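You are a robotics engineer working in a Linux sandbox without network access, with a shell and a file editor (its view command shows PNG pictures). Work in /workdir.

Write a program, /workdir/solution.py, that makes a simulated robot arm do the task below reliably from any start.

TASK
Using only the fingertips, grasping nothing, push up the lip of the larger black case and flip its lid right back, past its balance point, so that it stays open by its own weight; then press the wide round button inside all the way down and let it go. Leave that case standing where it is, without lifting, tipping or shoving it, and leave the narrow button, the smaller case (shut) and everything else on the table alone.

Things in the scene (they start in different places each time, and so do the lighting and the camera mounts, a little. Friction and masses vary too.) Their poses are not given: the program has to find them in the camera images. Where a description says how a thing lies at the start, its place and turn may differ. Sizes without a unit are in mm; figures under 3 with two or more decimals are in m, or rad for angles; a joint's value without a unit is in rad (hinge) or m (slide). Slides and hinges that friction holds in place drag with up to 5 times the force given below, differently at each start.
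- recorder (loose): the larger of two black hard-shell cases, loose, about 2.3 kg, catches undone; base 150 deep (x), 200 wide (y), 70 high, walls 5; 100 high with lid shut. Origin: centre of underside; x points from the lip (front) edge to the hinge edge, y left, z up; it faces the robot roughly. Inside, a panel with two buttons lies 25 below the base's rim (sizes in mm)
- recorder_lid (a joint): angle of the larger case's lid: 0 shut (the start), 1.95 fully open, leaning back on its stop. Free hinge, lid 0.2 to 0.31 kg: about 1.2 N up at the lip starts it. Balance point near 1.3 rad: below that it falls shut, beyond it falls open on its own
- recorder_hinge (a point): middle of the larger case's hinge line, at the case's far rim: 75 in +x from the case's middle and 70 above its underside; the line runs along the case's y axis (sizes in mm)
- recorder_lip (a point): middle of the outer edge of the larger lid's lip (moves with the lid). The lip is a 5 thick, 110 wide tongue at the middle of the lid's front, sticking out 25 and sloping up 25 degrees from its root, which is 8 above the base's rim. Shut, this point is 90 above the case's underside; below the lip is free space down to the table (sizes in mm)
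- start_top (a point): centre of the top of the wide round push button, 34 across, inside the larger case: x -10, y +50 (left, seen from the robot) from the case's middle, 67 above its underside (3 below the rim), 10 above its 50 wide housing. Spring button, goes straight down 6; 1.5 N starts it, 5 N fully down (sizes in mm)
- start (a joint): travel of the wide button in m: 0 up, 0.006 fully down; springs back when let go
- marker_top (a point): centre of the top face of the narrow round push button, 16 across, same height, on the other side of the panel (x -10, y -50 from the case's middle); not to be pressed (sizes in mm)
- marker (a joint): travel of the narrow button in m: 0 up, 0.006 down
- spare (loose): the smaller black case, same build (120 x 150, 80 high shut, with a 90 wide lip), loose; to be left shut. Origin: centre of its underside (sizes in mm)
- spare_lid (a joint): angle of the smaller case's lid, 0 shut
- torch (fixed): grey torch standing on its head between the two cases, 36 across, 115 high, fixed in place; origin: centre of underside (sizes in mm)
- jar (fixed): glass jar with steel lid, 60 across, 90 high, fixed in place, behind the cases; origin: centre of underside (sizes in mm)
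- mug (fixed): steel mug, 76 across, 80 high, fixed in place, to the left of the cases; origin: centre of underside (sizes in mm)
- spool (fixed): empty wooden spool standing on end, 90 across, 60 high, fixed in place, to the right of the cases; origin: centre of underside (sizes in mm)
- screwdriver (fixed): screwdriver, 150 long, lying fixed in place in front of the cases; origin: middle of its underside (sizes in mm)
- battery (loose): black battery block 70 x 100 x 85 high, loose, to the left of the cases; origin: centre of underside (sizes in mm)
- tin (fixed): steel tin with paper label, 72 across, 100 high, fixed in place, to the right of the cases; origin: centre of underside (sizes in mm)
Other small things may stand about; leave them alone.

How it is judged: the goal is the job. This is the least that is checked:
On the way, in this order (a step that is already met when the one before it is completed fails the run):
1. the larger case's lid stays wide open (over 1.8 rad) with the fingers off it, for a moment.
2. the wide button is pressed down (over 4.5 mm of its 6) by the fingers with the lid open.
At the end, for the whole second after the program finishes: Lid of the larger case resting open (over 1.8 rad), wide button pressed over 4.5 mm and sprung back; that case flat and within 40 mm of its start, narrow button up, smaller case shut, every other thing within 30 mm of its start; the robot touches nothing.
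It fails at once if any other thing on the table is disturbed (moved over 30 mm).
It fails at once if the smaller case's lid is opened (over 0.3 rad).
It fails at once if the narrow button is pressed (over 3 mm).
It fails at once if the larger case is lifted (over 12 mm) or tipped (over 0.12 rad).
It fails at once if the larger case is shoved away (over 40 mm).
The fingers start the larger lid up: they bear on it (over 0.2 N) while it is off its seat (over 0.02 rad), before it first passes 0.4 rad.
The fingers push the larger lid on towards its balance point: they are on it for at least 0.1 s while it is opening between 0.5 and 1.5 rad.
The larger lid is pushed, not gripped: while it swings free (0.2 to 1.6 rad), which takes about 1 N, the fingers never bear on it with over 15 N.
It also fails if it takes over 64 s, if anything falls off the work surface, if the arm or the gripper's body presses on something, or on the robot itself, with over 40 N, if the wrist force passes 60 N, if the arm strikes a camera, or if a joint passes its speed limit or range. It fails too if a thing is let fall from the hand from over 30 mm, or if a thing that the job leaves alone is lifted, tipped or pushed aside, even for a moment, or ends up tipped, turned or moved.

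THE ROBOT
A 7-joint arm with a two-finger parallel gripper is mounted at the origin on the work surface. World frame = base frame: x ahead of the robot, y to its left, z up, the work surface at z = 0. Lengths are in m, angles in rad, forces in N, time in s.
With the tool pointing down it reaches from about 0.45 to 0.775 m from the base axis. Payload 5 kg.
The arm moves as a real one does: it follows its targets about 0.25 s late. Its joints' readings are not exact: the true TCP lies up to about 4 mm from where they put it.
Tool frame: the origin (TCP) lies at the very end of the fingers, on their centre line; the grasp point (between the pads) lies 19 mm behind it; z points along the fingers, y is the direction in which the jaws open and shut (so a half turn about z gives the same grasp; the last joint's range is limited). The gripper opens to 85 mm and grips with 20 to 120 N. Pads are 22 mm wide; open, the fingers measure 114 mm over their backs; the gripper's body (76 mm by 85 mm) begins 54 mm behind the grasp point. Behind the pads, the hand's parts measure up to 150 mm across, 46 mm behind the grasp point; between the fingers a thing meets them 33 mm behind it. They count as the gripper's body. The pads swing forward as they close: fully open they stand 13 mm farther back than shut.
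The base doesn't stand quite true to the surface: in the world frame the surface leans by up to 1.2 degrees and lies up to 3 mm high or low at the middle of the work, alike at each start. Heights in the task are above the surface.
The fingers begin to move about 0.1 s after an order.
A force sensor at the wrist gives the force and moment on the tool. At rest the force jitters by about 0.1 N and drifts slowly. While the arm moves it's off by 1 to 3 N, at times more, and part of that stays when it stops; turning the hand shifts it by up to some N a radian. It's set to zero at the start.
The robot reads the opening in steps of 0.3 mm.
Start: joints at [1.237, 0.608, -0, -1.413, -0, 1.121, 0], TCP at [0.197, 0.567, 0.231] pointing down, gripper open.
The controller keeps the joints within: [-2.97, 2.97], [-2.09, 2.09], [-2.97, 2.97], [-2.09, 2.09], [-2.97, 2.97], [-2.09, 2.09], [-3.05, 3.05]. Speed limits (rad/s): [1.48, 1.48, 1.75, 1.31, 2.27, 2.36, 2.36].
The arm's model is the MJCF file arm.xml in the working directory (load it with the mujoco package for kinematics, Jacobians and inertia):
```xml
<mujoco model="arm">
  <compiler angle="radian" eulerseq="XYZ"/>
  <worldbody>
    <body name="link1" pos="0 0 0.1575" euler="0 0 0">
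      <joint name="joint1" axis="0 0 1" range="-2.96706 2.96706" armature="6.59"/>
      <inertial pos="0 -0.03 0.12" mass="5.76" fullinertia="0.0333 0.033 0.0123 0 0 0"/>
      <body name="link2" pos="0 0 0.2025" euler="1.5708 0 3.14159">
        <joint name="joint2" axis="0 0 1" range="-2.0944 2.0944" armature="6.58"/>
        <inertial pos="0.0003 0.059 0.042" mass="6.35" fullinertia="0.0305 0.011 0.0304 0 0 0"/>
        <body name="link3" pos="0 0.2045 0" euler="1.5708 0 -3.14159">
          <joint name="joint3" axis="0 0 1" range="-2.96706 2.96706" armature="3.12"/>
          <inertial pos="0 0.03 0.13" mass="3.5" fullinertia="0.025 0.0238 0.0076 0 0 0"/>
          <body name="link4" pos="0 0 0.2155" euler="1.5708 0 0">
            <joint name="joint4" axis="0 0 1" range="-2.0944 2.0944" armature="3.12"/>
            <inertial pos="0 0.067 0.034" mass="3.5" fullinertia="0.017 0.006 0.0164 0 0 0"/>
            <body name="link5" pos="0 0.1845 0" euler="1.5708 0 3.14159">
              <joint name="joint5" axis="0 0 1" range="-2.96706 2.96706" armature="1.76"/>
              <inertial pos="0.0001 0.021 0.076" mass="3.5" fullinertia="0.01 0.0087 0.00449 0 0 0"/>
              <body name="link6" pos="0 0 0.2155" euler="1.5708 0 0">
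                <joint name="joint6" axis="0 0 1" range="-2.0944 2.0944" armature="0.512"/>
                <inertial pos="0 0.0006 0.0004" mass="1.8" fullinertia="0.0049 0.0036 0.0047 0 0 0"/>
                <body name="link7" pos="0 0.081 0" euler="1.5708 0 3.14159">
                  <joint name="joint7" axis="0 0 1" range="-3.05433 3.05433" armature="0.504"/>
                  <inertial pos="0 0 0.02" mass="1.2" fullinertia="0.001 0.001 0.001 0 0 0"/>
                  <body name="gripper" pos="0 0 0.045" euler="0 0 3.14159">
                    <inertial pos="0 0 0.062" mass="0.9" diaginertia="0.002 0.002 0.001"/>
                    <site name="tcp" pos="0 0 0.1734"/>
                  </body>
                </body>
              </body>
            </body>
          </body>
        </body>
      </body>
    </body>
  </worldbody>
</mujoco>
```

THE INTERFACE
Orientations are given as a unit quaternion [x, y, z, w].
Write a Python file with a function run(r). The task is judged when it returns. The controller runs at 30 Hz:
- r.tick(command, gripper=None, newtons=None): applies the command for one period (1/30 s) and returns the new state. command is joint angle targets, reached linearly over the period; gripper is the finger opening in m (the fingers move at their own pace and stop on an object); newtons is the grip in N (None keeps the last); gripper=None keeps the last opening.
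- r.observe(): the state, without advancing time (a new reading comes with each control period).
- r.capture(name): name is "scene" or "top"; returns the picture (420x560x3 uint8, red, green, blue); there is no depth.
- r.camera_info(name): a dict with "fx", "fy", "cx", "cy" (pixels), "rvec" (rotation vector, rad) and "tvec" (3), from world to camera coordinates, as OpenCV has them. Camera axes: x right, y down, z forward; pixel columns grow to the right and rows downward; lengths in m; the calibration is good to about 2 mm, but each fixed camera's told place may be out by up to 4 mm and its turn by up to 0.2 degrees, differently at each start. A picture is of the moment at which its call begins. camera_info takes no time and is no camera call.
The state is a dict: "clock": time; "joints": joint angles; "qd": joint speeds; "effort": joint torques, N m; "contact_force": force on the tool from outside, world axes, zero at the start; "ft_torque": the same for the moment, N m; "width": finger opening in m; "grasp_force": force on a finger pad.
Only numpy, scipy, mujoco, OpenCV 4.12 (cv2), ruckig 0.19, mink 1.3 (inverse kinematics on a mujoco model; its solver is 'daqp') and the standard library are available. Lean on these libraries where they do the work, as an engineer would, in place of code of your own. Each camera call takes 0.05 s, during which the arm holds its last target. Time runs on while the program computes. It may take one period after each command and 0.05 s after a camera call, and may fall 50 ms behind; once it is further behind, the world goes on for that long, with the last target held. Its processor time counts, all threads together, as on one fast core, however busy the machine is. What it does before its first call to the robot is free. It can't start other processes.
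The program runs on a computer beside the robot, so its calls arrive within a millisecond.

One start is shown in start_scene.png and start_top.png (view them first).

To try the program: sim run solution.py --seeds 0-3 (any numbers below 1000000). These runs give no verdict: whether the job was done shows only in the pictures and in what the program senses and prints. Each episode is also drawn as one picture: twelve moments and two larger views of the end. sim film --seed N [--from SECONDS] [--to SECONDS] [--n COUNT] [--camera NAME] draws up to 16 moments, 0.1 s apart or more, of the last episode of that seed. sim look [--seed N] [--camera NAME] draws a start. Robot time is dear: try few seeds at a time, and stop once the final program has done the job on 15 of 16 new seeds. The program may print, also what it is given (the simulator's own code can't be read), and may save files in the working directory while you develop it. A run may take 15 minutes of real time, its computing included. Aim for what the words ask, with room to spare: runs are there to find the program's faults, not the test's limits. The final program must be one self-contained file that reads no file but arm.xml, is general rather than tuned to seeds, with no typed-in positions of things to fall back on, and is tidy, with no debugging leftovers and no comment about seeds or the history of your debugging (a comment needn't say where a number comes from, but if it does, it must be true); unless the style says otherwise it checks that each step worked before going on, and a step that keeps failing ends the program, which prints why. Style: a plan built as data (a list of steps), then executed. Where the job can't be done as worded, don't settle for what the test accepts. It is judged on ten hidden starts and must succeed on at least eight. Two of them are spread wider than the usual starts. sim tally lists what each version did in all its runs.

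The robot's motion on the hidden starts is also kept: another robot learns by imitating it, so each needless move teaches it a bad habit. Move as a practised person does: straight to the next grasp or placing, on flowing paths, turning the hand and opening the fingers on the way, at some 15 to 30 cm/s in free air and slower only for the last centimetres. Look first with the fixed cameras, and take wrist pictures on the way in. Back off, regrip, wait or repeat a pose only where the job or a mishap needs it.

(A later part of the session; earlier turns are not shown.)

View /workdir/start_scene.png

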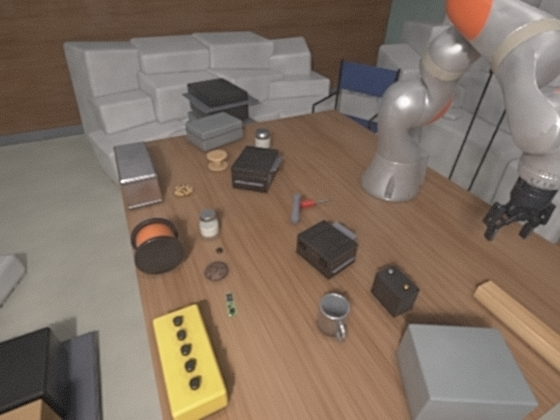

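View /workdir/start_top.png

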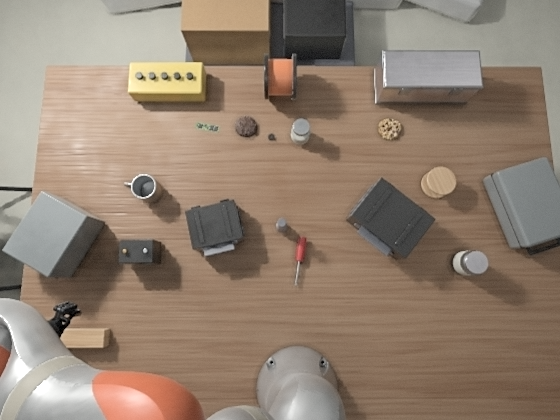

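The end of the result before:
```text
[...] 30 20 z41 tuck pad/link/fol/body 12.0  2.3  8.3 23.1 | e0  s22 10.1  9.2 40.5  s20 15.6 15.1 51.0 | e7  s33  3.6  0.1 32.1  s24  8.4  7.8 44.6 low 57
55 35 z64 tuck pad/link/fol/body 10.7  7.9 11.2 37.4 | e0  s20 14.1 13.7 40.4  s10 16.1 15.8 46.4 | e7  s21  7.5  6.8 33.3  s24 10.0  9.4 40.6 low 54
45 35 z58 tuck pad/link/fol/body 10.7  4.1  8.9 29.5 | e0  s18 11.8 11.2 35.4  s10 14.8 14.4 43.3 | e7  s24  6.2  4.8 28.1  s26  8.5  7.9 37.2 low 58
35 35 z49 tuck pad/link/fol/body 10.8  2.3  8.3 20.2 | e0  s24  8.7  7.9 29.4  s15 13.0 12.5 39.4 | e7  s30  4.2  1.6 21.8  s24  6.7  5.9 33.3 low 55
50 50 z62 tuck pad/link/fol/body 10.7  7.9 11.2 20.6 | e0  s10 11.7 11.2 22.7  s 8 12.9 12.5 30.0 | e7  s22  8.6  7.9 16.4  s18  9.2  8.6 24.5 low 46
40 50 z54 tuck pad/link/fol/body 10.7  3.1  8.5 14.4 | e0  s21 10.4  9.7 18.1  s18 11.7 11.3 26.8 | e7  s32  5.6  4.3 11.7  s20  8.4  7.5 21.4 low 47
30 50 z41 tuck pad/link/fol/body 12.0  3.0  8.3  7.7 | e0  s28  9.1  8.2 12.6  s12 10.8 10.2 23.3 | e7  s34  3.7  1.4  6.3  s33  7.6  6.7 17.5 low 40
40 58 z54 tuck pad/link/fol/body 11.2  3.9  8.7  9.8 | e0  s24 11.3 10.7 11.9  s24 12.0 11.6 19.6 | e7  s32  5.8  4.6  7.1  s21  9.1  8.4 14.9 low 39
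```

```bash
cd /workdir; cat > solution.py <<'E'
"""Flip the larger case's lid open with the shut fingertips, then press its wide button.

The case is found in the two fixed cameras, the job is planned as a list of steps in the
case's frame (x from lip to hinge, y left, z up), and the list is then executed.
"""
from dataclasses import dataclass
from itertools import product
from typing import Callable, Optional

import cv2
import mink
import mujoco
import numpy as np
import ruckig
from scipy.interpolate import BPoly, CubicSpline
from scipy.ndimage import map_coordinates
from scipy.optimize import least_squares
from scipy.spatial.transform import Rotation

cv2.setNumThreads(1)

# The larger case, in its own frame.
BOX_LOW = np.array([-0.075, -0.100, 0.0])
BOX_HIGH = np.array([0.075, 0.100, 0.100])
HINGE = np.array([0.075, 0.0, 0.070])
LIP_EDGE = np.array([-0.100, 0.0, 0.090])
LIP_HALF_WIDTH = 0.055
LIP_THICKNESS = 0.005
LID_OPEN = 1.95
BUTTON = np.array([-0.010, 0.050, 0.067])
BUTTON_TRAVEL = 0.006
TALLEST_THING = 0.115

# The robot.
DT = 1 / 30
JOINT_SPEEDS = np.array([1.48, 1.48, 1.75, 1.31, 2.27, 2.36, 2.36])
SHOULDER = np.array([0.0, 0.0, 0.36])
WRIST_TO_TCP = 0.2994
WRIST_NEAREST = 0.422        # shoulder to wrist with the elbow just short of its limit
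TIP_HALF_WIDTH = 0.011       # the shut fingertips along tool x ...
TIP_HALF_THICKNESS = 0.0075  # ... and along tool y
FINGERS_SHUT = 0.001

# The job.
PUSH_RADIUS = 0.162          # hinge to fingertips: about midway along the lip
PUSH_END = 1.60              # fingertips' angle about the hinge, well past the balance point
TUCK_GAP = 0.011             # fingers to lip while they slide in under it
TRAVEL_HEIGHT = 0.19
BUMP_FORCE = 9.0
ATTEMPTS = 3


class StepFailed(Exception):
    pass


# ---------------------------------------------------------------- seeing

@dataclass
class Case:
    origin: np.ndarray
    yaw: float

    @property
    def axes(self):
        c, s = np.cos(self.yaw), np.sin(self.yaw)
        return np.array([[c, -s, 0], [s, c, 0], [0, 0, 1]])

    def to_world(self, points):
        return points @ self.axes.T + self.origin

    def from_world(self, points):
        return (points - self.origin) @ self.axes


class View:
    """One picture with its calibration. The table is warm in colour; the case is neutral."""

    def __init__(self, r, name):
        self.rgb = r.capture(name).astype(np.float32)
        info = r.camera_info(name)
        self.focal = np.array([info["fx"], info["fy"]])
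        self.centre = np.array([info["cx"], info["cy"]])
        self.axes = Rotation.from_rotvec(info["rvec"]).as_matrix()
        self.eye = -self.axes.T @ np.asarray(info["tvec"])
        self.soft = cv2.GaussianBlur(self.rgb, (0, 0), 0.7)

    def project(self, points):
        seen = (points - self.eye) @ self.axes.T
        return seen[..., :2] / seen[..., 2:] * self.focal + self.centre

    @staticmethod
    def sample(image, pixels):
        where = [pixels[..., 1], pixels[..., 0]]
        return np.stack([map_coordinates(image[..., c], where, order=1, mode="nearest")
                         for c in range(3)], -1)

    def colour(self, points):
        """Warmth (red against blue) and brightness where the given world points appear."""
        rgb = self.sample(self.soft, self.project(points))
        return (rgb[..., 0] - rgb[..., 2]) / (rgb.sum(-1) + 15), rgb.mean(-1)

    def table_colour(self):
        grid = np.array(list(product(np.linspace(0.2, 0.8, 15), np.linspace(-0.5, 0.5, 21), [0])))
        return [np.median(values) for values in self.colour(grid)]

    def shows_case(self, case, points):
        """Which of the given world points fall within the shut case's outline."""
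        lip = [LIP_EDGE + [0, y, 0] for y in (-LIP_HALF_WIDTH, LIP_HALF_WIDTH)]
        corners = np.array(list(product(*zip(BOX_LOW - 0.012, BOX_HIGH + 0.012))) + lip)
        hull = cv2.convexHull(self.project(case.to_world(corners)).astype(np.int32))
        mask = cv2.fillConvexPoly(np.zeros(self.rgb.shape[:2], np.uint8), hull, 1)
        pixels = self.project(points)
        return map_coordinates(mask, [pixels[..., 1], pixels[..., 0]], order=0) > 0


def search_case(top):
    """Rough pose: match the lid and lip against the top picture, resampled at lid height."""
    cell = 0.008
    xs, ys = np.arange(0.2, 0.95, cell), np.arange(-0.65, 0.65, cell)
    warmth, grey = top.colour(np.stack(np.meshgrid(xs, ys, BOX_HIGH[2], indexing="ij"), -1)[:, :, 0])
    table_warmth, table_grey = top.table_colour()
    neutral = np.clip((0.7 - warmth / table_warmth) / 0.4, 0, 1)
    dark = neutral * np.clip((1 - grey / table_grey) / 0.2, 0, 1)
    u, v = np.mgrid[-19:20, -19:20] * cell
    best_score, best = 0.0, None
    for yaw in np.radians(np.arange(-85, 86, 5)):
        x, y = np.cos(yaw) * u + np.sin(yaw) * v, np.cos(yaw) * v - np.sin(yaw) * u
        outside = np.maximum(abs(x) - BOX_HIGH[0], abs(y) - BOX_HIGH[1])
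        before_lip = (x < 0) & (abs(y) < LIP_HALF_WIDTH)
        lid = outside < 0
        lip = before_lip & (outside > 0.003) & (x > LIP_EDGE[0])
        around = ~before_lip & (outside > 0.004) & (outside < 0.025)
        score = (cv2.filter2D(dark, -1, lid / lid.sum())
                 + cv2.filter2D(neutral, -1, 0.2 * lip / lip.sum() - 0.5 * around / around.sum()))
        i, j = np.unravel_index(score.argmax(), score.shape)
        if score[i, j] > best_score:
            best_score, best = score[i, j], Case(np.array([xs[i], ys[j], 0.0]), yaw)
    if best_score < 0.85:
        raise StepFailed(f"nothing in the top picture looks like the larger case ({best_score:.2f})")
    return best


def outline(eye):
    """Points on the case's outline as seen from eye, and the edge's direction at each."""
    bounds = (BOX_LOW, BOX_HIGH)
    faces_eye = (eye < BOX_LOW, eye > BOX_HIGH)
    points, directions = [], []
    for k, a, b in product(range(3), (0, 1), (0, 1)):
        i, j = (k + 1) % 3, (k + 2) % 3
        if faces_eye[a][i] == faces_eye[b][j]:
            continue
        for along in np.arange(BOX_LOW[k] + 0.006, BOX_HIGH[k] - 0.005, 0.004):
            p = np.empty(3)
            p[[i, j, k]] = bounds[a][i], bounds[b][j], along
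            by_lip = k == 1 and p[0] < 0 and abs(along) < 0.075
            by_hinges = k == 1 and p[0] > 0 and p[2] > 0 and 0.04 < abs(along) < 0.08
            if not (by_lip or by_hinges):
                points.append(p)
                directions.append(np.eye(3)[k])
    for along in np.arange(-0.048, 0.049, 0.004):
        points.append(LIP_EDGE + [0, along, 0])
        directions.append(np.eye(3)[1])
    return np.array(points), np.array(directions)


def fit_outline(view, case):
    """Slide and turn the case until its outline lies on this picture's edges.

    Returns the pose and the share of the outline that found an edge.
    """
    height = case.origin[2]
    for reach in (6, 3, 2):
        points, directions = outline(case.from_world(view.eye))
        pixels = view.project(case.to_world(points))
        along = view.project(case.to_world(points + 1e-3 * directions)) - pixels
        along /= np.linalg.norm(along, axis=1, keepdims=True)
        out = along[:, ::-1] * [-1, 1]
        middle = view.project(case.to_world((BOX_LOW + BOX_HIGH) / 2))
        out *= np.sign(np.sum((pixels - middle) * out, axis=1, keepdims=True))

        offsets = np.arange(-reach - 1, reach + 1.1, 0.25)
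        scan = pixels[:, None] + offsets[:, None] * out[:, None]
        profile = sum(view.sample(view.rgb, scan + d * along[:, None]) for d in (-1, 0, 1)) / 3
        rise = profile[:, 8:] - profile[:, :-8]
        strength = np.sqrt(np.maximum(rise[..., 0] - rise[..., 2], 0) * np.linalg.norm(rise, axis=2))
        peak = strength.argmax(1)
        found = (strength.max(1) > 10) & (peak > 0) & (peak < strength.shape[1] - 1)
        if found.mean() < 0.25:
            return case, 0.0
        edges = pixels + offsets[4 + peak, None] * out

        def misfit(x):
            moved = Case(np.array([x[0], x[1], height]), x[2]).to_world(points)
            return np.sum((view.project(moved) - edges) * out, axis=1)[found]

        fit = least_squares(misfit, [*case.origin[:2], case.yaw], loss="cauchy", f_scale=0.7,
                            x_scale=[0.01, 0.01, 0.1], ftol=1e-4)
        case = Case(np.array([*fit.x[:2], height]), fit.x[2])
    return case, np.sum(abs(fit.fun) < 1) / len(points)


def find_case(top, scene):
    """The shut case's pose: where the two cameras' lines of sight to it cross."""
    from_top, share = fit_outline(top, search_case(top))
    if share < 0.4:
        raise StepFailed(f"the case's outline does not fit the top picture ({share:.2f})")
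    from_scene, share = fit_outline(scene, from_top)
    if share < 0.4 or np.linalg.norm(from_scene.origin - from_top.origin) > 0.035:
        return from_top
    middle = (BOX_LOW + BOX_HIGH) / 2
    rows, values = [[0, 0, 0.7]], [0.7 * middle[2]]      # the surface lies near z = 0
    for view, case in ((top, from_top), (scene, from_scene)):
        point = case.to_world(middle)
        sight = (point - view.eye) / np.linalg.norm(point - view.eye)
        across = np.eye(3) - np.outer(sight, sight)
        rows.extend(across)
        values.extend(across @ point)
    crossing = np.linalg.lstsq(np.array(rows), np.array(values), rcond=None)[0]
    return Case(crossing - middle, from_top.yaw)


def lid_open_share(before, now, case):
    """Of the places where the open lid would hide bare table, the share that it now hides."""
    shut = np.array(list(product(np.linspace(-0.065, 0.02, 9), np.linspace(-0.09, 0.09, 13), [0.09])))
    points = case.to_world(Rotation.from_euler("y", LID_OPEN).apply(shut - HINGE) + HINGE)
    warmth_before, grey_before = before.colour(points)
    warmth, grey = now.colour(points)
    telling = ~before.shows_case(case, points) & (warmth_before > 0.7 * before.table_colour()[0])
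    hidden = (warmth < 0.65 * warmth_before) | (grey < 0.55 * grey_before)
    return hidden[telling].mean() if telling.any() else 0.0


# ---------------------------------------------------------------- the hand's way round the lid

def hand_axes(tilt, swing):
    """Tool axes in the case's frame. tilt leans the fingers from straight down towards the
    hinge; swing then leans them along the lip, their upper face staying parallel to it."""
    tilt, swing = np.broadcast_arrays(tilt, swing)
    face = np.stack([np.cos(tilt), np.zeros_like(tilt), np.sin(tilt)], -1)
    fingers = np.stack([np.cos(swing) * np.sin(tilt), np.sin(swing), -np.cos(swing) * np.cos(tilt)], -1)
    return np.stack([face, np.cross(fingers, face), fingers], -1)


@dataclass
class Stance:
    """How the hand leans when it goes under the lip; it comes upright as the lid rises.

    The methods give TCP positions and tool axes in the case's frame.
    """
    tilt: float
    swing: float

    def _poses(self, x, z, tilt, swing):
        """Poses that put the leading corner of the fingertips' upper face at x, z."""
        y = -0.03 * np.clip(self.swing / 0.35, -1, 1)
        axes = hand_axes(tilt, swing)
        lead = TIP_HALF_THICKNESS * abs(np.sin(swing))[:, None] * hand_axes(tilt, 0.0)[..., 2]
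        return np.stack([x, np.full_like(x, y), z], -1) - TIP_HALF_WIDTH * axes[..., 0] - lead, axes

    def _tucked(self):
        x = HINGE[0] - PUSH_RADIUS
        return x, (LIP_EDGE[2] - LIP_THICKNESS / 2 - (x - LIP_EDGE[0]) / np.tan(self.tilt)
                   - TUCK_GAP / np.sin(self.tilt))

    def tuck(self, count):
        """From just before the lip to under it, on a line a little flatter than the fingers."""
        x, z = self._tucked()
        back, slope = np.linspace(0.03, 0, count), self.tilt + 0.15
        return self._poses(x - back * np.sin(slope), z + back * np.cos(slope),
                           np.full(count, self.tilt), np.full(count, self.swing))

    def push(self, count):
        """From under the lip, up and round the hinge."""
        angle = np.linspace(np.arctan2(self._tucked()[1] - HINGE[2], PUSH_RADIUS), PUSH_END, count)
        radius = PUSH_RADIUS / np.cos(np.minimum(angle, 0))
        done = np.linspace(0, 1, count)
        return self._poses(HINGE[0] - radius * np.cos(angle), HINGE[2] + radius * np.sin(angle),
                           self.tilt * (1 - done ** 1.2), self.swing * (1 - done ** 2))


def choose_stance(case, top):
    """The flattest, least swung stance that the elbow allows and that clears the neighbours."""
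    ring = np.array([[np.cos(a), np.sin(a), 0] for a in np.arange(12) * np.pi / 6])
    hand = np.vstack([ring * radius - [0, 0, back] for back, radius in
                      ((0.08, 0.06), (0.11, 0.055), (0.14, 0.055), (0.18, 0.065), (0.22, 0.075), (0.26, 0.085))])
    shoulder = case.from_world(SHOULDER)
    stances, costs, hands = [], [], []
    for tilt, side in product(np.radians(np.arange(30, 61, 5)), (-1, 1)):
        for swing in side * np.radians(np.arange(0, 66, 5)):
            stance = Stance(tilt, swing)
            tips, axes = (np.concatenate(part) for part in zip(stance.tuck(2), stance.push(6)))
            wrists = tips - WRIST_TO_TCP * axes[..., 2]
            if np.linalg.norm(wrists - shoulder, axis=1).min() > WRIST_NEAREST:
                stances.append(stance)
                costs.append(((np.radians(60) - tilt) / np.radians(17)) ** 2 + (swing / np.radians(30)) ** 2)
                hands.append(np.vstack([tips[i] + hand @ axes[i].T for i in (0, 1)]))
                break
    if not stances:
        raise StepFailed("the lip is too near the robot for the fingers to get under it")
    hands = case.to_world(np.array(hands))
    over_a_thing = (top.colour(hands)[0] < 0.5 * top.table_colour()[0]) & ~top.shows_case(case, hands)
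    depth = np.clip(TALLEST_THING - hands[..., 2], 0, None) * over_a_thing
    return stances[np.argmin(np.array(costs) + 100 * depth.max(1) + 10 * depth.sum(1))]


# ---------------------------------------------------------------- kinematics

class Arm:
    def __init__(self):
        self.model = mujoco.MjModel.from_xml_path("arm.xml")
        self.model.jnt_range[:] *= 0.99
        self.model.jnt_range[3, 1] = -0.35      # never straighten the elbow
        self.config = mink.Configuration(self.model)
        self.limits = [mink.ConfigurationLimit(self.model)]
        self.tool = mink.FrameTask("tcp", "site", position_cost=1.0, orientation_cost=0.1)
        self.posture = mink.PostureTask(self.model, cost=0.004)

    def tcp(self, q):
        self.config.update(np.asarray(q, float))
        return self.config.data.site("tcp").xpos.copy()

    def solve(self, position, axes, near, rounds=3):
        """Joints close to near that put the TCP at position; the hand's turn may give a little."""
        self.config.update(np.array(near, float))
        if axes is None:
            axes = self.config.data.site("tcp").xmat.reshape(3, 3).copy()
        self.posture.set_target(self.config.q)
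        self.tool.set_target(mink.SE3.from_rotation_and_translation(mink.SO3.from_matrix(axes), position))
        for _ in range(rounds):
            step = mink.solve_ik(self.config, [self.tool, self.posture], 1.0, "daqp", limits=self.limits)
            self.config.integrate_inplace(step * min(1, 0.4 / (abs(step).max() + 1e-9)), 1.0)
        if np.linalg.norm(self.tcp(self.config.q) - position) > 0.004:
            raise StepFailed(f"the arm cannot reach {np.round(position, 3)}")
        return self.config.q

    def follow(self, positions, axes, near):
        path = []
        for position, turn in zip(positions, axes):
            near = self.solve(position, turn, near)
            path.append(near)
        return np.array(path)

    def sweep(self, controls, start, end, count=16):
        """The TCP along a Bezier curve, the joints blending evenly from start to end."""
        points = np.array([self.tcp(start), *controls, self.tcp(end)])
        curve = BPoly(points[:, None], [0, 1])
        u = np.linspace(0, 1, count)
        positions = curve(u)
        covered = np.cumsum(np.r_[0, np.linalg.norm(np.diff(positions, axis=0), axis=1)])
        covered /= covered[-1]
        blend = covered + covered ** 2 - covered ** 3       # the hand's turn ends softly
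        middle = [self.solve(p, None, start + b * (end - start), 4) for p, b in zip(positions[1:-1], blend[1:-1])]
        return np.array([start, *middle, end])
E
cat > off.py <<'E'
import pickle,glob,time,numpy as np,solution as S
np.set_printoptions(precision=3,suppress=True,linewidth=200)
class R:
    def __init__(s,d): s.d=d
    def capture(s,n): return s.d[n][0]
    def camera_info(s,n): return s.d[n][1]
D=[pickle.load(open(f,'rb')) for f in sorted(glob.glob('data/g_*.pkl'))]
q0=np.array([1.237, 0.608, -0, -1.413, -0, 1.121, 0])
if __name__=='__main__':
  arm=S.Arm(); arm.tcp(q0); print(arm.config.data.site('tcp').xmat)
  for d in D:
    t0=time.process_time();top,sc=S.View(R(d),'top'),S.View(R(d),'scene')
    c=S.find_case(top,sc);t1=time.process_time()
    st=S.choose_stance(c,top);t2=time.process_time()
    b=c.to_world(S.BUTTON); F=np.diag([-1,-1,1.])
    q=q0.copy();q[0]=np.arctan2(b[1],b[0]);q[6]=q[0]-c.yaw
    p,a=st.push(28); p=c.to_world(p);a=c.axes@a@F
    q=arm.solve(p[-1],a[-1],q,10)
    Q=arm.follow(p[::-1],a[::-1],q)[::-1]
    err=[]
    for qq,aa in zip(Q,a):
        arm.tcp(qq); err.append(np.degrees(S.Rotation.from_matrix(aa.T@arm.config.data.site('tcp').xmat.reshape(3,3)).magnitude()))
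    print(c.origin,'%.2f'%c.yaw,np.degrees([st.tilt,st.swing]),Q[0],'maxstep %.2f err %.1f'%(abs(np.diff(Q,axis=0)).max(),max(err)),'t %.2f %.2f %.2f'%(t1-t0,t2-t1,time.process_time()-t2))
E
python off.py
```

```text
[ 0.328  0.945 -0.     0.945 -0.328 -0.    -0.    -0.    -1.   ]
Traceback (most recent call last):
  File "/workdir/off.py", line 18, in <module>
    q=arm.solve(p[-1],a[-1],q,10)
  File "/workdir/solution.py", line 334, in solve
    raise StepFailed(f"the arm cannot reach {np.round(position, 3)}")
solution.StepFailed: the arm cannot reach [ 0.663 -0.189  0.23 ]
```

```bash
cd /workdir; sed -i 's/F=np.diag(\[-1,-1,1.\])/F=np.eye(3)/' off.py; python off.py
```

```text
[ 0.328  0.945 -0.     0.945 -0.328 -0.    -0.    -0.    -1.   ]
[ 0.599 -0.215 -0.002] 0.39 [60. -0.] [-1.659  1.353  0.942 -1.919  0.617  0.22  -2.295] maxstep 0.09 err 0.0 t 0.33 0.02 0.05
[0.522 0.282 0.005] -0.40 [60. -0.] [ 1.655  1.137 -0.656 -1.871 -0.899  0.588  2.536] maxstep 0.09 err 0.0 t 0.33 0.02 0.06
[ 0.473 -0.235 -0.002] -0.25 [60. 45.] [-1.64   1.161  0.466 -1.934  0.901  0.896 -2.405] maxstep 0.11 err 0.0 t 0.30 0.19 0.05
[0.506 0.292 0.001] 0.15 [ 45. -20.] [ 1.68   1.028 -0.704 -2.01  -0.815  0.356  2.045] maxstep 0.08 err 0.0 t 0.29 0.13 0.05
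[ 0.63   0.104 -0.002] -0.16 [ 60. -20.] [ 1.545  1.423 -0.987 -1.96  -0.537  0.171  2.079] maxstep 0.10 err 0.0 t 0.29 0.12 0.05
[ 0.567 -0.228 -0.001] -0.09 [60. 25.] [-1.749  1.335  0.883 -1.976  0.765  0.324 -2.277] maxstep 0.10 err 0.0 t 0.29 0.14 0.07
[ 0.605 -0.203 -0.001] -0.11 [60. 25.] [-1.74   1.468  1.013 -1.997  0.509  0.125 -2.041] maxstep 0.10 err 0.0 t 0.28 0.15 0.05
[ 0.477  0.262 -0.   ] -0.00 [ 60. -20.] [ 1.741  1.119 -0.59  -1.982 -0.963  0.651  2.515] maxstep 0.10 err 0.0 t 0.30 0.12 0.05
[ 0.439 -0.24  -0.002] 0.20 [60. 15.] [-1.619  1.035  0.391 -1.973  0.987  0.84  -2.628] maxstep 0.10 err 0.0 t 0.29 0.12 0.05
[ 0.492  0.273 -0.   ] 0.43 [ 60. -45.] [ 1.801  1.242 -0.643 -1.994 -0.937  0.672  2.402] maxstep 0.12 err 0.0 t 0.29 0.17 0.06
[ 0.567  0.165 -0.002] -0.22 [ 60. -15.] [ 1.616  1.257 -0.817 -1.977 -0.832  0.383  2.404] maxstep 0.10 err 0.0 t 0.28 0.15 0.05
[ 0.546  0.172 -0.   ] -0.81 [60. -0.] [ 1.295  1.108 -0.457 -1.69  -0.797  0.896  2.491] maxstep 0.07 err 0.0 t 0.29 0.02 0.05
```

```bash
cd /workdir; python - <<'E'
s=open('solution.py').read()
i=s.index('# ---------------------------------------------------------------- kinematics')
s=s[:i]+'''# ---------------------------------------------------------------- kinematics

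class Arm:
    def __init__(self):
        self.model = mujoco.MjModel.from_xml_path("arm.xml")
        self.model.jnt_range[:] *= 0.99
        self.model.jnt_range[3, 1] = -0.35      # never straighten the elbow
        self.config = mink.Configuration(self.model)
        self.limits = [mink.ConfigurationLimit(self.model)]
        self.tool = mink.FrameTask("tcp", "site", position_cost=1.0, orientation_cost=0.0)
        self.posture = mink.PostureTask(self.model, cost=0.003 * np.array([1, 1, 3, 1, 1, 1, 1]))

    def tcp(self, q):
        self.config.update(np.asarray(q, float))
        return self.config.data.site("tcp").xpos.copy()

    def solve(self, near, position, axes=np.eye(3), firmness=0.0, rounds=4):
        """Joints close to near that put the TCP at position, turned towards axes as firmly as asked."""
        self.config.update(np.clip(near, *self.model.jnt_range.T))
        self.posture.set_target(self.config.q)
        self.tool.set_orientation_cost(firmness)
        for _ in range(rounds):
            turn = axes if firmness else self.config.data.site("tcp").xmat.reshape(3, 3)
            self.tool.set_target(mink.SE3.from_rotation_and_translation(mink.SO3.from_matrix(turn), position))
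            step = mink.solve_ik(self.config, [self.tool, self.posture], 1.0, "daqp", limits=self.limits)
            self.config.integrate_inplace(step * min(1, 0.4 / (abs(step).max() + 1e-9)), 1.0)
        if np.linalg.norm(self.tcp(self.config.q) - position) > 0.004:
            raise StepFailed(f"the arm cannot reach {np.round(position, 3)}")
        return self.config.q

    def elbow_up(self, position, axes):
        """First guesses for a pose: the elbow straight up, the wrist bent one way or the other."""
        wrist = position - WRIST_TO_TCP * axes[:, 2] - SHOULDER
        span = np.linalg.norm(wrist)
        bend = np.arccos(np.clip((span ** 2 - UPPER_ARM ** 2 - FOREARM ** 2) / (2 * UPPER_ARM * FOREARM), -0.48, 0.93))
        lean = np.arccos(wrist[2] / span) - np.arctan2(FOREARM * np.sin(bend), UPPER_ARM + FOREARM * np.cos(bend))
        arm = [np.arctan2(wrist[1], wrist[0]), lean, 0, -bend]
        self.config.update(np.r_[arm, 0, 0, 0])
        a, b, c = Rotation.from_matrix(self.config.data.site("tcp").xmat.reshape(3, 3).T @ axes).as_euler("ZYZ")
        return [np.r_[arm, a, -b, c], np.r_[arm, a - np.sign(a) * np.pi, b, c - np.sign(c) * np.pi]]
'''
s=s.replace("WRIST_TO_TCP = 0.2994","UPPER_ARM, FOREARM, WRIST_TO_TCP = 0.42, 0.40, 0.2994")
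s=s.replace("np.arange(30, 61, 5)","np.arange(30, 56, 5)")
s=s.replace("costs.append(((np.radians(60) - tilt) / np.radians(17)) ** 2 + (swing / np.radians(30)) ** 2)","costs.append(3 * (np.radians(55) - tilt) + swing ** 2 + 40 * max(0, 0.5 + axes[0, 2, 2]) ** 1.5)")
open('solution.py','w').write(s)
E
cat > off2.py <<'E'
from off import *
arm=S.Arm()
def oerr(q,a):
    arm.tcp(q); return np.degrees(S.Rotation.from_matrix(arm.config.data.site('tcp').xmat.reshape(3,3)@a.T).as_rotvec())
for d in D:
    top,sc=S.View(R(d),'top'),S.View(R(d),'scene')
    c=S.find_case(top,sc); st=S.choose_stance(c,top)
    p,a=st.push(20); p=c.to_world(p);a=c.axes@a
    qe=arm.elbow_up(p[-1],a[-1])[1]
    print(c.origin,'%.2f'%c.yaw,np.degrees([st.tilt,st.swing]),qe,np.linalg.norm(oerr(qe,a[-1])))
    for g in arm.elbow_up(p[0],a[0]):
        print('   ',g,np.linalg.norm(oerr(g,a[0])))
E
python off2.py
```

```text
[ 0.599 -0.215 -0.002] 0.39 [55. -0.] [-0.277  0.819  0.    -1.051  0.     1.272 -0.671] 0.0003084515379358988
    [-0.878  0.933  0.    -1.927 -1.478 -0.905  0.344] 0.0002856226965399651
    [-0.878  0.933  0.    -1.927  1.664  0.905 -2.798] 0.00020370688462929604
[0.522 0.282 0.005] -0.40 [55. -0.] [ 0.411  0.69   0.    -1.259 -0.     1.192  0.811] 0.00029152321513746787
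    [ 1.1    0.929  0.    -1.886  1.727 -0.974 -0.396] 0.0003501360415290462
    [ 1.1    0.929  0.    -1.886 -1.414  0.974  2.745] 0.0004044338761716046
[ 0.473 -0.235 -0.002] -0.25 [45. 40.] [-0.487  0.614  0.    -1.407 -0.     1.121 -0.232] 0.0002760832339059577
    [-1.165  0.942  0.    -2.    -1.899 -1.052  0.797] 0.00034873402874331547
    [-1.165  0.942  0.    -2.     1.243  1.052 -2.345] 0.00017533754237941107
[0.506 0.292 0.001] 0.15 [ 45. -20.] [ 0.527  0.74   0.    -1.182 -0.     1.219  0.381] 0.00029725935063268626
    [ 1.098  0.85   0.    -2.011  1.681 -0.839 -0.707] 0.00033035709486164234
    [ 1.098  0.85   0.    -2.011 -1.461  0.839  2.435] 0.00037581242593222807
[ 0.63   0.104 -0.002] -0.16 [ 55. -20.] [ 0.174  0.885  0.    -0.929  0.     1.327  0.329] 0.00031986335700143545
    [ 0.715  0.946  0.    -1.956  1.448 -0.953 -0.517] 0.0003285857533017848
    [ 0.715  0.946  0.    -1.956 -1.694  0.953  2.624] 0.0004156859455987589
[ 0.567 -0.228 -0.001] -0.09 [55. 25.] [-0.394  0.809  0.    -1.065  0.     1.267 -0.308] 0.0003074662055904185
    [-0.984  0.953  0.    -1.974 -1.548 -1.005  0.539] 0.00031367005628475425
    [-0.984  0.953  0.    -1.974  1.593  1.005 -2.602] 0.00020276944218662637
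[ 0.605 -0.203 -0.001] -0.11 [55. 25.] [-0.345  0.879  0.    -0.938  0.     1.325 -0.231] 0.0003193567885062594
    [-0.873  0.949  0.    -1.992 -1.401 -0.978  0.519] 0.0002965700795433719
    [-0.873  0.949  0.    -1.992  1.74   0.978 -2.622] 0.00021883082708302735
[ 0.477  0.262 -0.   ] -0.00 [ 55. -20.] [ 0.491  0.649  0.    -1.344 -0.     1.149  0.496] 0.0002821870912816106
    [ 1.206  0.936  0.    -1.989  1.762 -1.029 -0.488] 0.00035880488081687197
    [ 1.206  0.936  0.    -1.989 -1.379  1.029  2.654] 0.0004146915344742807
[ 0.439 -0.24  -0.002] 0.20 [55. 15.] [-0.453  0.541  0.    -1.526 -0.     1.075 -0.653] 0.0002657866535264299
    [-1.251  0.929  0.    -1.988 -1.903 -1.043  0.434] 0.00034703065656086385
    [-1.251  0.929  0.    -1.988  1.239  1.043 -2.707] 0.0001739744628585358
[ 0.492  0.273 -0.   ] 0.43 [ 45. -45.] [ 0.546  0.682  0.    -1.285 -0.     1.174  0.119] 0.00028755698871709237
    [ 1.17   0.971  0.    -1.975  1.806 -1.083 -0.835] 0.000367738601817921
    [ 1.17   0.971  0.    -1.975 -1.336  1.083  2.307] 0.00042404069791305123
[ 0.567  0.165 -0.002] -0.22 [ 55. -15.] [ 0.262  0.749  0.    -1.174 -0.     1.219  0.486] 0.00029719674625801063
    [ 0.902  0.931  0.    -1.981  1.597 -0.972 -0.456] 0.00034131518659685485
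    [ 0.902  0.931  0.    -1.981 -1.545  0.972  2.686] 0.0004121667081724498
[ 0.546  0.172 -0.   ] -0.81 [55. -0.] [ 0.204  0.621  0.    -1.39  -0.     1.13   1.01 ] 0.0002780792369083955
    [ 0.928  0.991  0.    -1.714  1.994 -1.089 -0.49 ] 0.0003789503320809026
    [ 0.928  0.991  0.    -1.714 -1.148  1.089  2.652] 0.0004102396161791225
```

```bash
cd /workdir; python - <<'E'
s=open('solution.py').read()
i=s.index('# ---------------------------------------------------------------- kinematics')
s=s[:i]+'''# ---------------------------------------------------------------- kinematics

class Arm:
    def __init__(self):
        self.model = mujoco.MjModel.from_xml_path("arm.xml")
        self.model.jnt_range[:] *= 0.99
        self.model.jnt_range[3, 1] = -0.35      # never straighten the elbow
        self.model.jnt_range[6] = -7, 7         # brought into range afterwards, by half turns
        self.config = mink.Configuration(self.model)
        self.limits = [mink.ConfigurationLimit(self.model)]
        self.tool = mink.FrameTask("tcp", "site", position_cost=1.0, orientation_cost=0.0)
        self.stay_near = mink.PostureTask(self.model, cost=0.006)
        self.elbow_up = mink.PostureTask(self.model, cost=0.01 * np.eye(7)[2])
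        self.elbow_up.set_target(np.zeros(7))

    def pose(self, q):
        self.config.update(np.array(q, float))
        site = self.config.data.site("tcp")
        return site.xpos.copy(), site.xmat.reshape(3, 3).copy()

    def tcp(self, q):
        return self.pose(q)[0]

    def solve(self, near, position, axes=None, rounds=3):
        """Joints close to near that put the TCP at position and, as far as they can, turn it to axes."""
        self.stay_near.set_target(near)
        self.tool.set_orientation_cost(0.01 if axes is None else 0.08)
        axes_near = self.pose(near)[1]
        turn = mink.SO3.from_matrix(axes_near if axes is None else axes)
        self.tool.set_target(mink.SE3.from_rotation_and_translation(turn, position))
        for _ in range(rounds):
            step = mink.solve_ik(self.config, [self.tool, self.stay_near, self.elbow_up], 1.0, "daqp",
                                 limits=self.limits)
            self.config.integrate_inplace(step * min(1, 0.4 / (abs(step).max() + 1e-9)), 1.0)
        if np.linalg.norm(self.tcp(self.config.q) - position) > 0.004:
            raise StepFailed(f"the arm cannot reach {np.round(position, 3)}")
        return self.config.q

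    def follow(self, near, positions, axes):
        """A joint path through the given tool poses."""
        path = []
        for position, turn in zip(positions, axes):
            near = self.solve(near, position, turn, 3 if path else 10)
            path.append(near)
        return np.array(path)

    def sweep(self, start, controls, end, count=20):
        """A joint path blending from start to end, with the TCP on a Bezier curve."""
        points = np.array([self.tcp(start), *controls, self.tcp(end)])
        positions = BPoly(points[:, None], [0, 1])(np.linspace(0, 1, count))
        covered = np.cumsum(np.r_[0, np.linalg.norm(np.diff(positions, axis=0), axis=1)])
        covered /= covered[-1]
        blend = covered + covered ** 2 - covered ** 3       # the hand's turn ends softly
        middle = [self.solve(start + b * (end - start), p, rounds=5) for p, b in zip(positions, blend)]
        return np.array([start, *middle[1:-1], end])


# ---------------------------------------------------------------- the plan

@dataclass
class Move:
    """Follow a joint path. With an exit speed, the arm flows on into the next step."""
    name: str
    path: np.ndarray
    speed: float
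    exit_speed: float = 0.0


def make_plan(arm, start, case, top, scene):
    stance = choose_stance(case, top)
    up = np.array([0, 0, 1.0])
    upright = case.axes @ hand_axes(0.0, 0.0)
    button = case.to_world(BUTTON)
    bearing = np.arctan2(button[1], button[0])

    def along(near, poses):
        return arm.follow(near, case.to_world(poses[0]), case.axes @ poses[1])

    def vertical(near, first, last):
        heights = np.linspace(first, last, 8)
        return arm.follow(near, button + heights[:, None] * up, [upright] * len(heights))

    # Solved backwards from the hand upright, where the arm's posture is the plain one.
    plain = np.array([bearing, 0.7, 0, -1.25, 0, 1.2, bearing - case.yaw])
    push = along(plain, [part[::-1] for part in stance.push(28)])[::-1]
    tuck = along(push[0], [part[::-1] for part in stance.tuck(5)])[::-1]
    tuck[-1] = push[0]
    lower = vertical(plain, 0.055, 0.012)
    paths = push, tuck, lower
    wrist = np.concatenate([path[:, 6] for path in paths])
    turns = [k * np.pi for k in (-1, 0, 1) if abs(wrist + k * np.pi).max() < 3.0]
    if not turns:
        raise StepFailed("the last joint cannot turn far enough")
    half_turn = min(turns, key=lambda turn: abs(tuck[0, 6] + turn - start[6]))
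    for path in paths:
        path[:, 6] += half_turn

    here, mouth, tucked = arm.tcp(start), arm.tcp(tuck[0]), arm.tcp(tuck[-1])
    behind = mouth + 2.0 * (mouth - tucked)
    high = behind + (TRAVEL_HEIGHT + 0.04 - behind[2]) * up
    reach = arm.sweep(start, [(here + high) / 2, high, high, behind], tuck[0])
    over = arm.sweep(push[-1], [button + 0.14 * up], lower[0], 10)
    return [
        Move("reach to the lip", reach, 0.30, 0.08),
        Move("slide under the lip", tuck, 0.08),
        Move("lift the lip", push[:5], 0.06, 0.06),
        Move("push the lid over", push[4:], 0.15),
        Move("come over the button", over, 0.22, 0.08),
        Move("lower to the button", lower, 0.08),
    ]


# ---------------------------------------------------------------- execution

class Robot:
    def __init__(self, r):
        self.r = r
        self.arm = Arm()
        self.state = r.observe()
        self.target = np.array(self.state["joints"])
        self.pace = 0.0

    def tick(self, q):
        self.target = q
        self.state = self.r.tick(q, gripper=FINGERS_SHUT, newtons=20)

    def timed(self, move):
        """Joint targets, one a period. Distance is stretched where a joint would be hurried."""
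        lengths = np.linalg.norm(np.diff([self.arm.tcp(q) for q in move.path], axis=0), axis=1)
        hurry = (abs(np.diff(move.path, axis=0)) / (0.65 * JOINT_SPEEDS)).max(1) * move.speed
        distance = np.r_[0, np.cumsum((lengths ** 4 + hurry ** 4) ** 0.25)]
        spline = CubicSpline(distance, move.path)
        goal, profile = ruckig.InputParameter(1), ruckig.Trajectory(1)
        goal.current_position, goal.current_velocity = [0.0], [self.pace]
        goal.target_position, goal.target_velocity = [distance[-1]], [move.exit_speed]
        goal.max_velocity, goal.max_acceleration, goal.max_jerk = [move.speed], [0.6], [4.0]
        ruckig.Ruckig(1).calculate(goal, profile)
        self.pace = move.exit_speed
        times = np.linspace(0, profile.duration, round(profile.duration / DT) + 1)[1:]
        return spline([profile.at_time(t)[0][0] for t in times])


def run(r):
    robot = Robot(r)
    top, scene = View(r, "top"), View(r, "scene")
    case = find_case(top, scene)
    print(case)
    for move in make_plan(robot.arm, robot.target, case, top, scene):
        print(move.name, r.observe()["clock"])
        for q in robot.timed(move):
            robot.tick(q)
    print("open", lid_open_share(scene, View(r, "scene"), case))
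    button = case.to_world(BUTTON)
    for _ in range(15):
        robot.tick(robot.target)
    f0 = robot.state["contact_force"][2]
    p, axes = robot.arm.pose(robot.target)
    while robot.state["contact_force"][2] - f0 < 8 and p[2] > button[2] - 0.016:
        p[2] -= 0.008 * DT
        robot.tick(robot.arm.solve(robot.target, p, axes))
    for _ in range(15):
        robot.tick(robot.target)
    for _ in range(40):
        p[2] += 0.05 * DT
        robot.tick(robot.arm.solve(robot.target, p, axes))
'''
s=s.replace("UPPER_ARM, FOREARM, WRIST_TO_TCP = 0.42, 0.40, 0.2994","WRIST_TO_TCP = 0.2994")
open('solution.py','w').write(s)
E
cat > off2.py <<'E'
from off import *
class Fake:
    def observe(s): return {'joints':q0}
for d in D:
    rb=S.Robot(Fake()); arm=rb.arm
    top,sc=S.View(R(d),'top'),S.View(R(d),'scene')
    c=S.find_case(top,sc); t0=time.process_time()
    P=S.make_plan(arm,q0,c,top,sc); t1=time.process_time()-t0
    T=[rb.timed(m) for m in P]; Q=np.vstack([q0]+T)
    v=np.diff(Q,axis=0)*30; a=np.diff(v,axis=0)*30
    tc=np.array([arm.tcp(q) for q in Q])
    print(c.origin,'%.2f'%c.yaw,P[2].path[0],P[3].path[-1,6].round(2),[round(len(t)/30,1) for t in T],'v %.2f a %.1f vt %.2f t %.2f'%((abs(v)/S.JOINT_SPEEDS).max(),abs(a).max(),np.linalg.norm(np.diff(tc,axis=0),axis=1).max()*30,t1))
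print((c.from_world(tc[::6])*1000).round())
E
python off2.py
cat > dev.py <<'E'
import pickle,time,numpy as np,importlib.util,sys
sp=importlib.util.spec_from_file_location('sol','/workdir/solution.py');S=importlib.util.module_from_spec(sp);sys.modules['sol']=S;sp.loader.exec_module(S)
class W:
    def __init__(s,r): s.r=r;s.log=[];s.pics=[]
    def tick(s,q,**k):
        st=s.r.tick(q,**k); s.log.append((np.array(q),st)); return st
    def observe(s): return s.r.observe()
    def capture(s,n):
        im=s.r.capture(n); s.pics.append((n,im,s.r.camera_info(n))); return im
    def camera_info(s,n): return s.r.camera_info(n)
def run(r):
    w=W(r)
    try: S.run(w)
    finally:
        k='%.5f'%w.pics[0][2]['tvec'][1]; print('log',k)
        pickle.dump((w.log,w.pics),open(f'data/l_{k}.pkl','wb'))
E
```

```text
[ 0.599 -0.215 -0.002] 0.39 [-0.883  0.933  0.006 -1.927  1.66   0.9    0.345] 2.47 [4.2, 0.5, 0.8, 2.2, 1.2, 0.7] v 0.60 a 6.9 vt 0.30 t 0.19
[0.522 0.282 0.005] -0.40 [ 1.107  0.929 -0.008 -1.886 -1.409  0.969 -0.398] -2.33 [2.0, 0.5, 0.8, 2.0, 1.1, 0.7] v 0.54 a 3.9 vt 0.29 t 0.19
[ 0.473 -0.235 -0.002] -0.25 [-1.171  0.942  0.007 -1.999  1.238  1.047 -2.342] -0.23 [4.1, 0.5, 0.8, 2.0, 1.2, 0.7] v 0.60 a 6.7 vt 0.30 t 0.32
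[0.506 0.292 0.001] 0.15 [ 1.105  0.85  -0.009 -2.01  -1.455  0.833 -0.71 ] -2.76 [2.1, 0.5, 0.8, 2.1, 1.1, 0.7] v 0.56 a 12.0 vt 0.28 t 0.30
[ 0.63   0.104 -0.002] -0.16 [ 0.72   0.946 -0.006 -1.956 -1.691  0.949 -0.518] -2.81 [2.6, 0.5, 0.8, 2.3, 1.1, 0.7] v 0.62 a 7.1 vt 0.30 t 0.32
[ 0.567 -0.228 -0.001] -0.09 [-0.989  0.953  0.006 -1.974  1.59   1.     0.54 ] 2.83 [4.1, 0.5, 0.8, 2.2, 1.2, 0.7] v 0.60 a 4.8 vt 0.30 t 0.22
[ 0.605 -0.203 -0.001] -0.11 [-0.877  0.949  0.005 -1.992  1.737  0.974 -2.622] -0.23 [4.0, 0.5, 0.8, 2.3, 1.2, 0.7] v 0.63 a 4.6 vt 0.30 t 0.21
[ 0.477  0.262 -0.   ] -0.00 [ 1.212  0.936 -0.007 -1.989 -1.375  1.023 -0.49 ] -2.65 [2.1, 0.5, 0.8, 2.0, 1.1, 0.7] v 0.55 a 5.5 vt 0.29 t 0.20
[ 0.439 -0.24  -0.002] 0.20 [-1.258  0.929  0.008 -1.988  1.234  1.037  0.437] 2.49 [4.4, 0.5, 0.8, 2.0, 1.2, 0.7] v 0.61 a 7.7 vt 0.30 t 0.22
[ 0.492  0.273 -0.   ] 0.43 [ 1.175  0.971 -0.006 -1.975 -1.332  1.078  2.305] 0.12 [2.4, 0.5, 0.8, 2.1, 1.1, 0.7] v 0.58 a 7.4 vt 0.28 t 0.21
[ 0.567  0.165 -0.002] -0.22 [ 0.908  0.93  -0.007 -1.981 -1.541  0.966 -0.458] -2.66 [2.4, 0.5, 0.8, 2.1, 1.1, 0.7] v 0.59 a 4.6 vt 0.29 t 0.19
[ 0.546  0.172 -0.   ] -0.81 [ 0.934  0.991 -0.008 -1.714 -1.142  1.084 -0.493] -2.13 [2.2, 0.5, 0.8, 1.9, 1.1, 0.7] v 0.47 a 4.0 vt 0.30 t 0.13
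[[-527.   21.  232.]
 [-522.   20.  232.]
 [-495.   19.  231.]
 [-446.   16.  231.]
 [-387.   12.  231.]
 [-328.    9.  229.]
 [-270.    6.  223.]
 [-214.    2.  206.]
 [-175.    0.  163.]
 [-153.    0.  112.]
 [-133.    0.   79.]
 [-118.   -0.   68.]
 [-103.   -0.   61.]
 [ -94.   -0.   56.]
 [ -93.   -0.   57.]
 [ -93.   -0.   68.]
 [ -93.    0.   80.]
 [ -91.    0.   92.]
 [ -89.    0.  105.]
 [ -81.    0.  129.]
 [ -67.    0.  155.]
 [ -50.    0.  178.]
 [ -30.    0.  196.]
 [  -7.    0.  212.]
 [  18.    0.  223.]
 [  46.    0.  230.]
 [  66.    0.  232.]
 [  69.    0.  232.]
 [  62.    4.  230.]
 [  38.   19.  218.]
 [  10.   38.  192.]
 [  -7.   48.  154.]
 [ -10.   50.  128.]
 [ -10.   50.  111.]
 [ -10.   50.   95.]
 [ -10.   50.   81.]]
```

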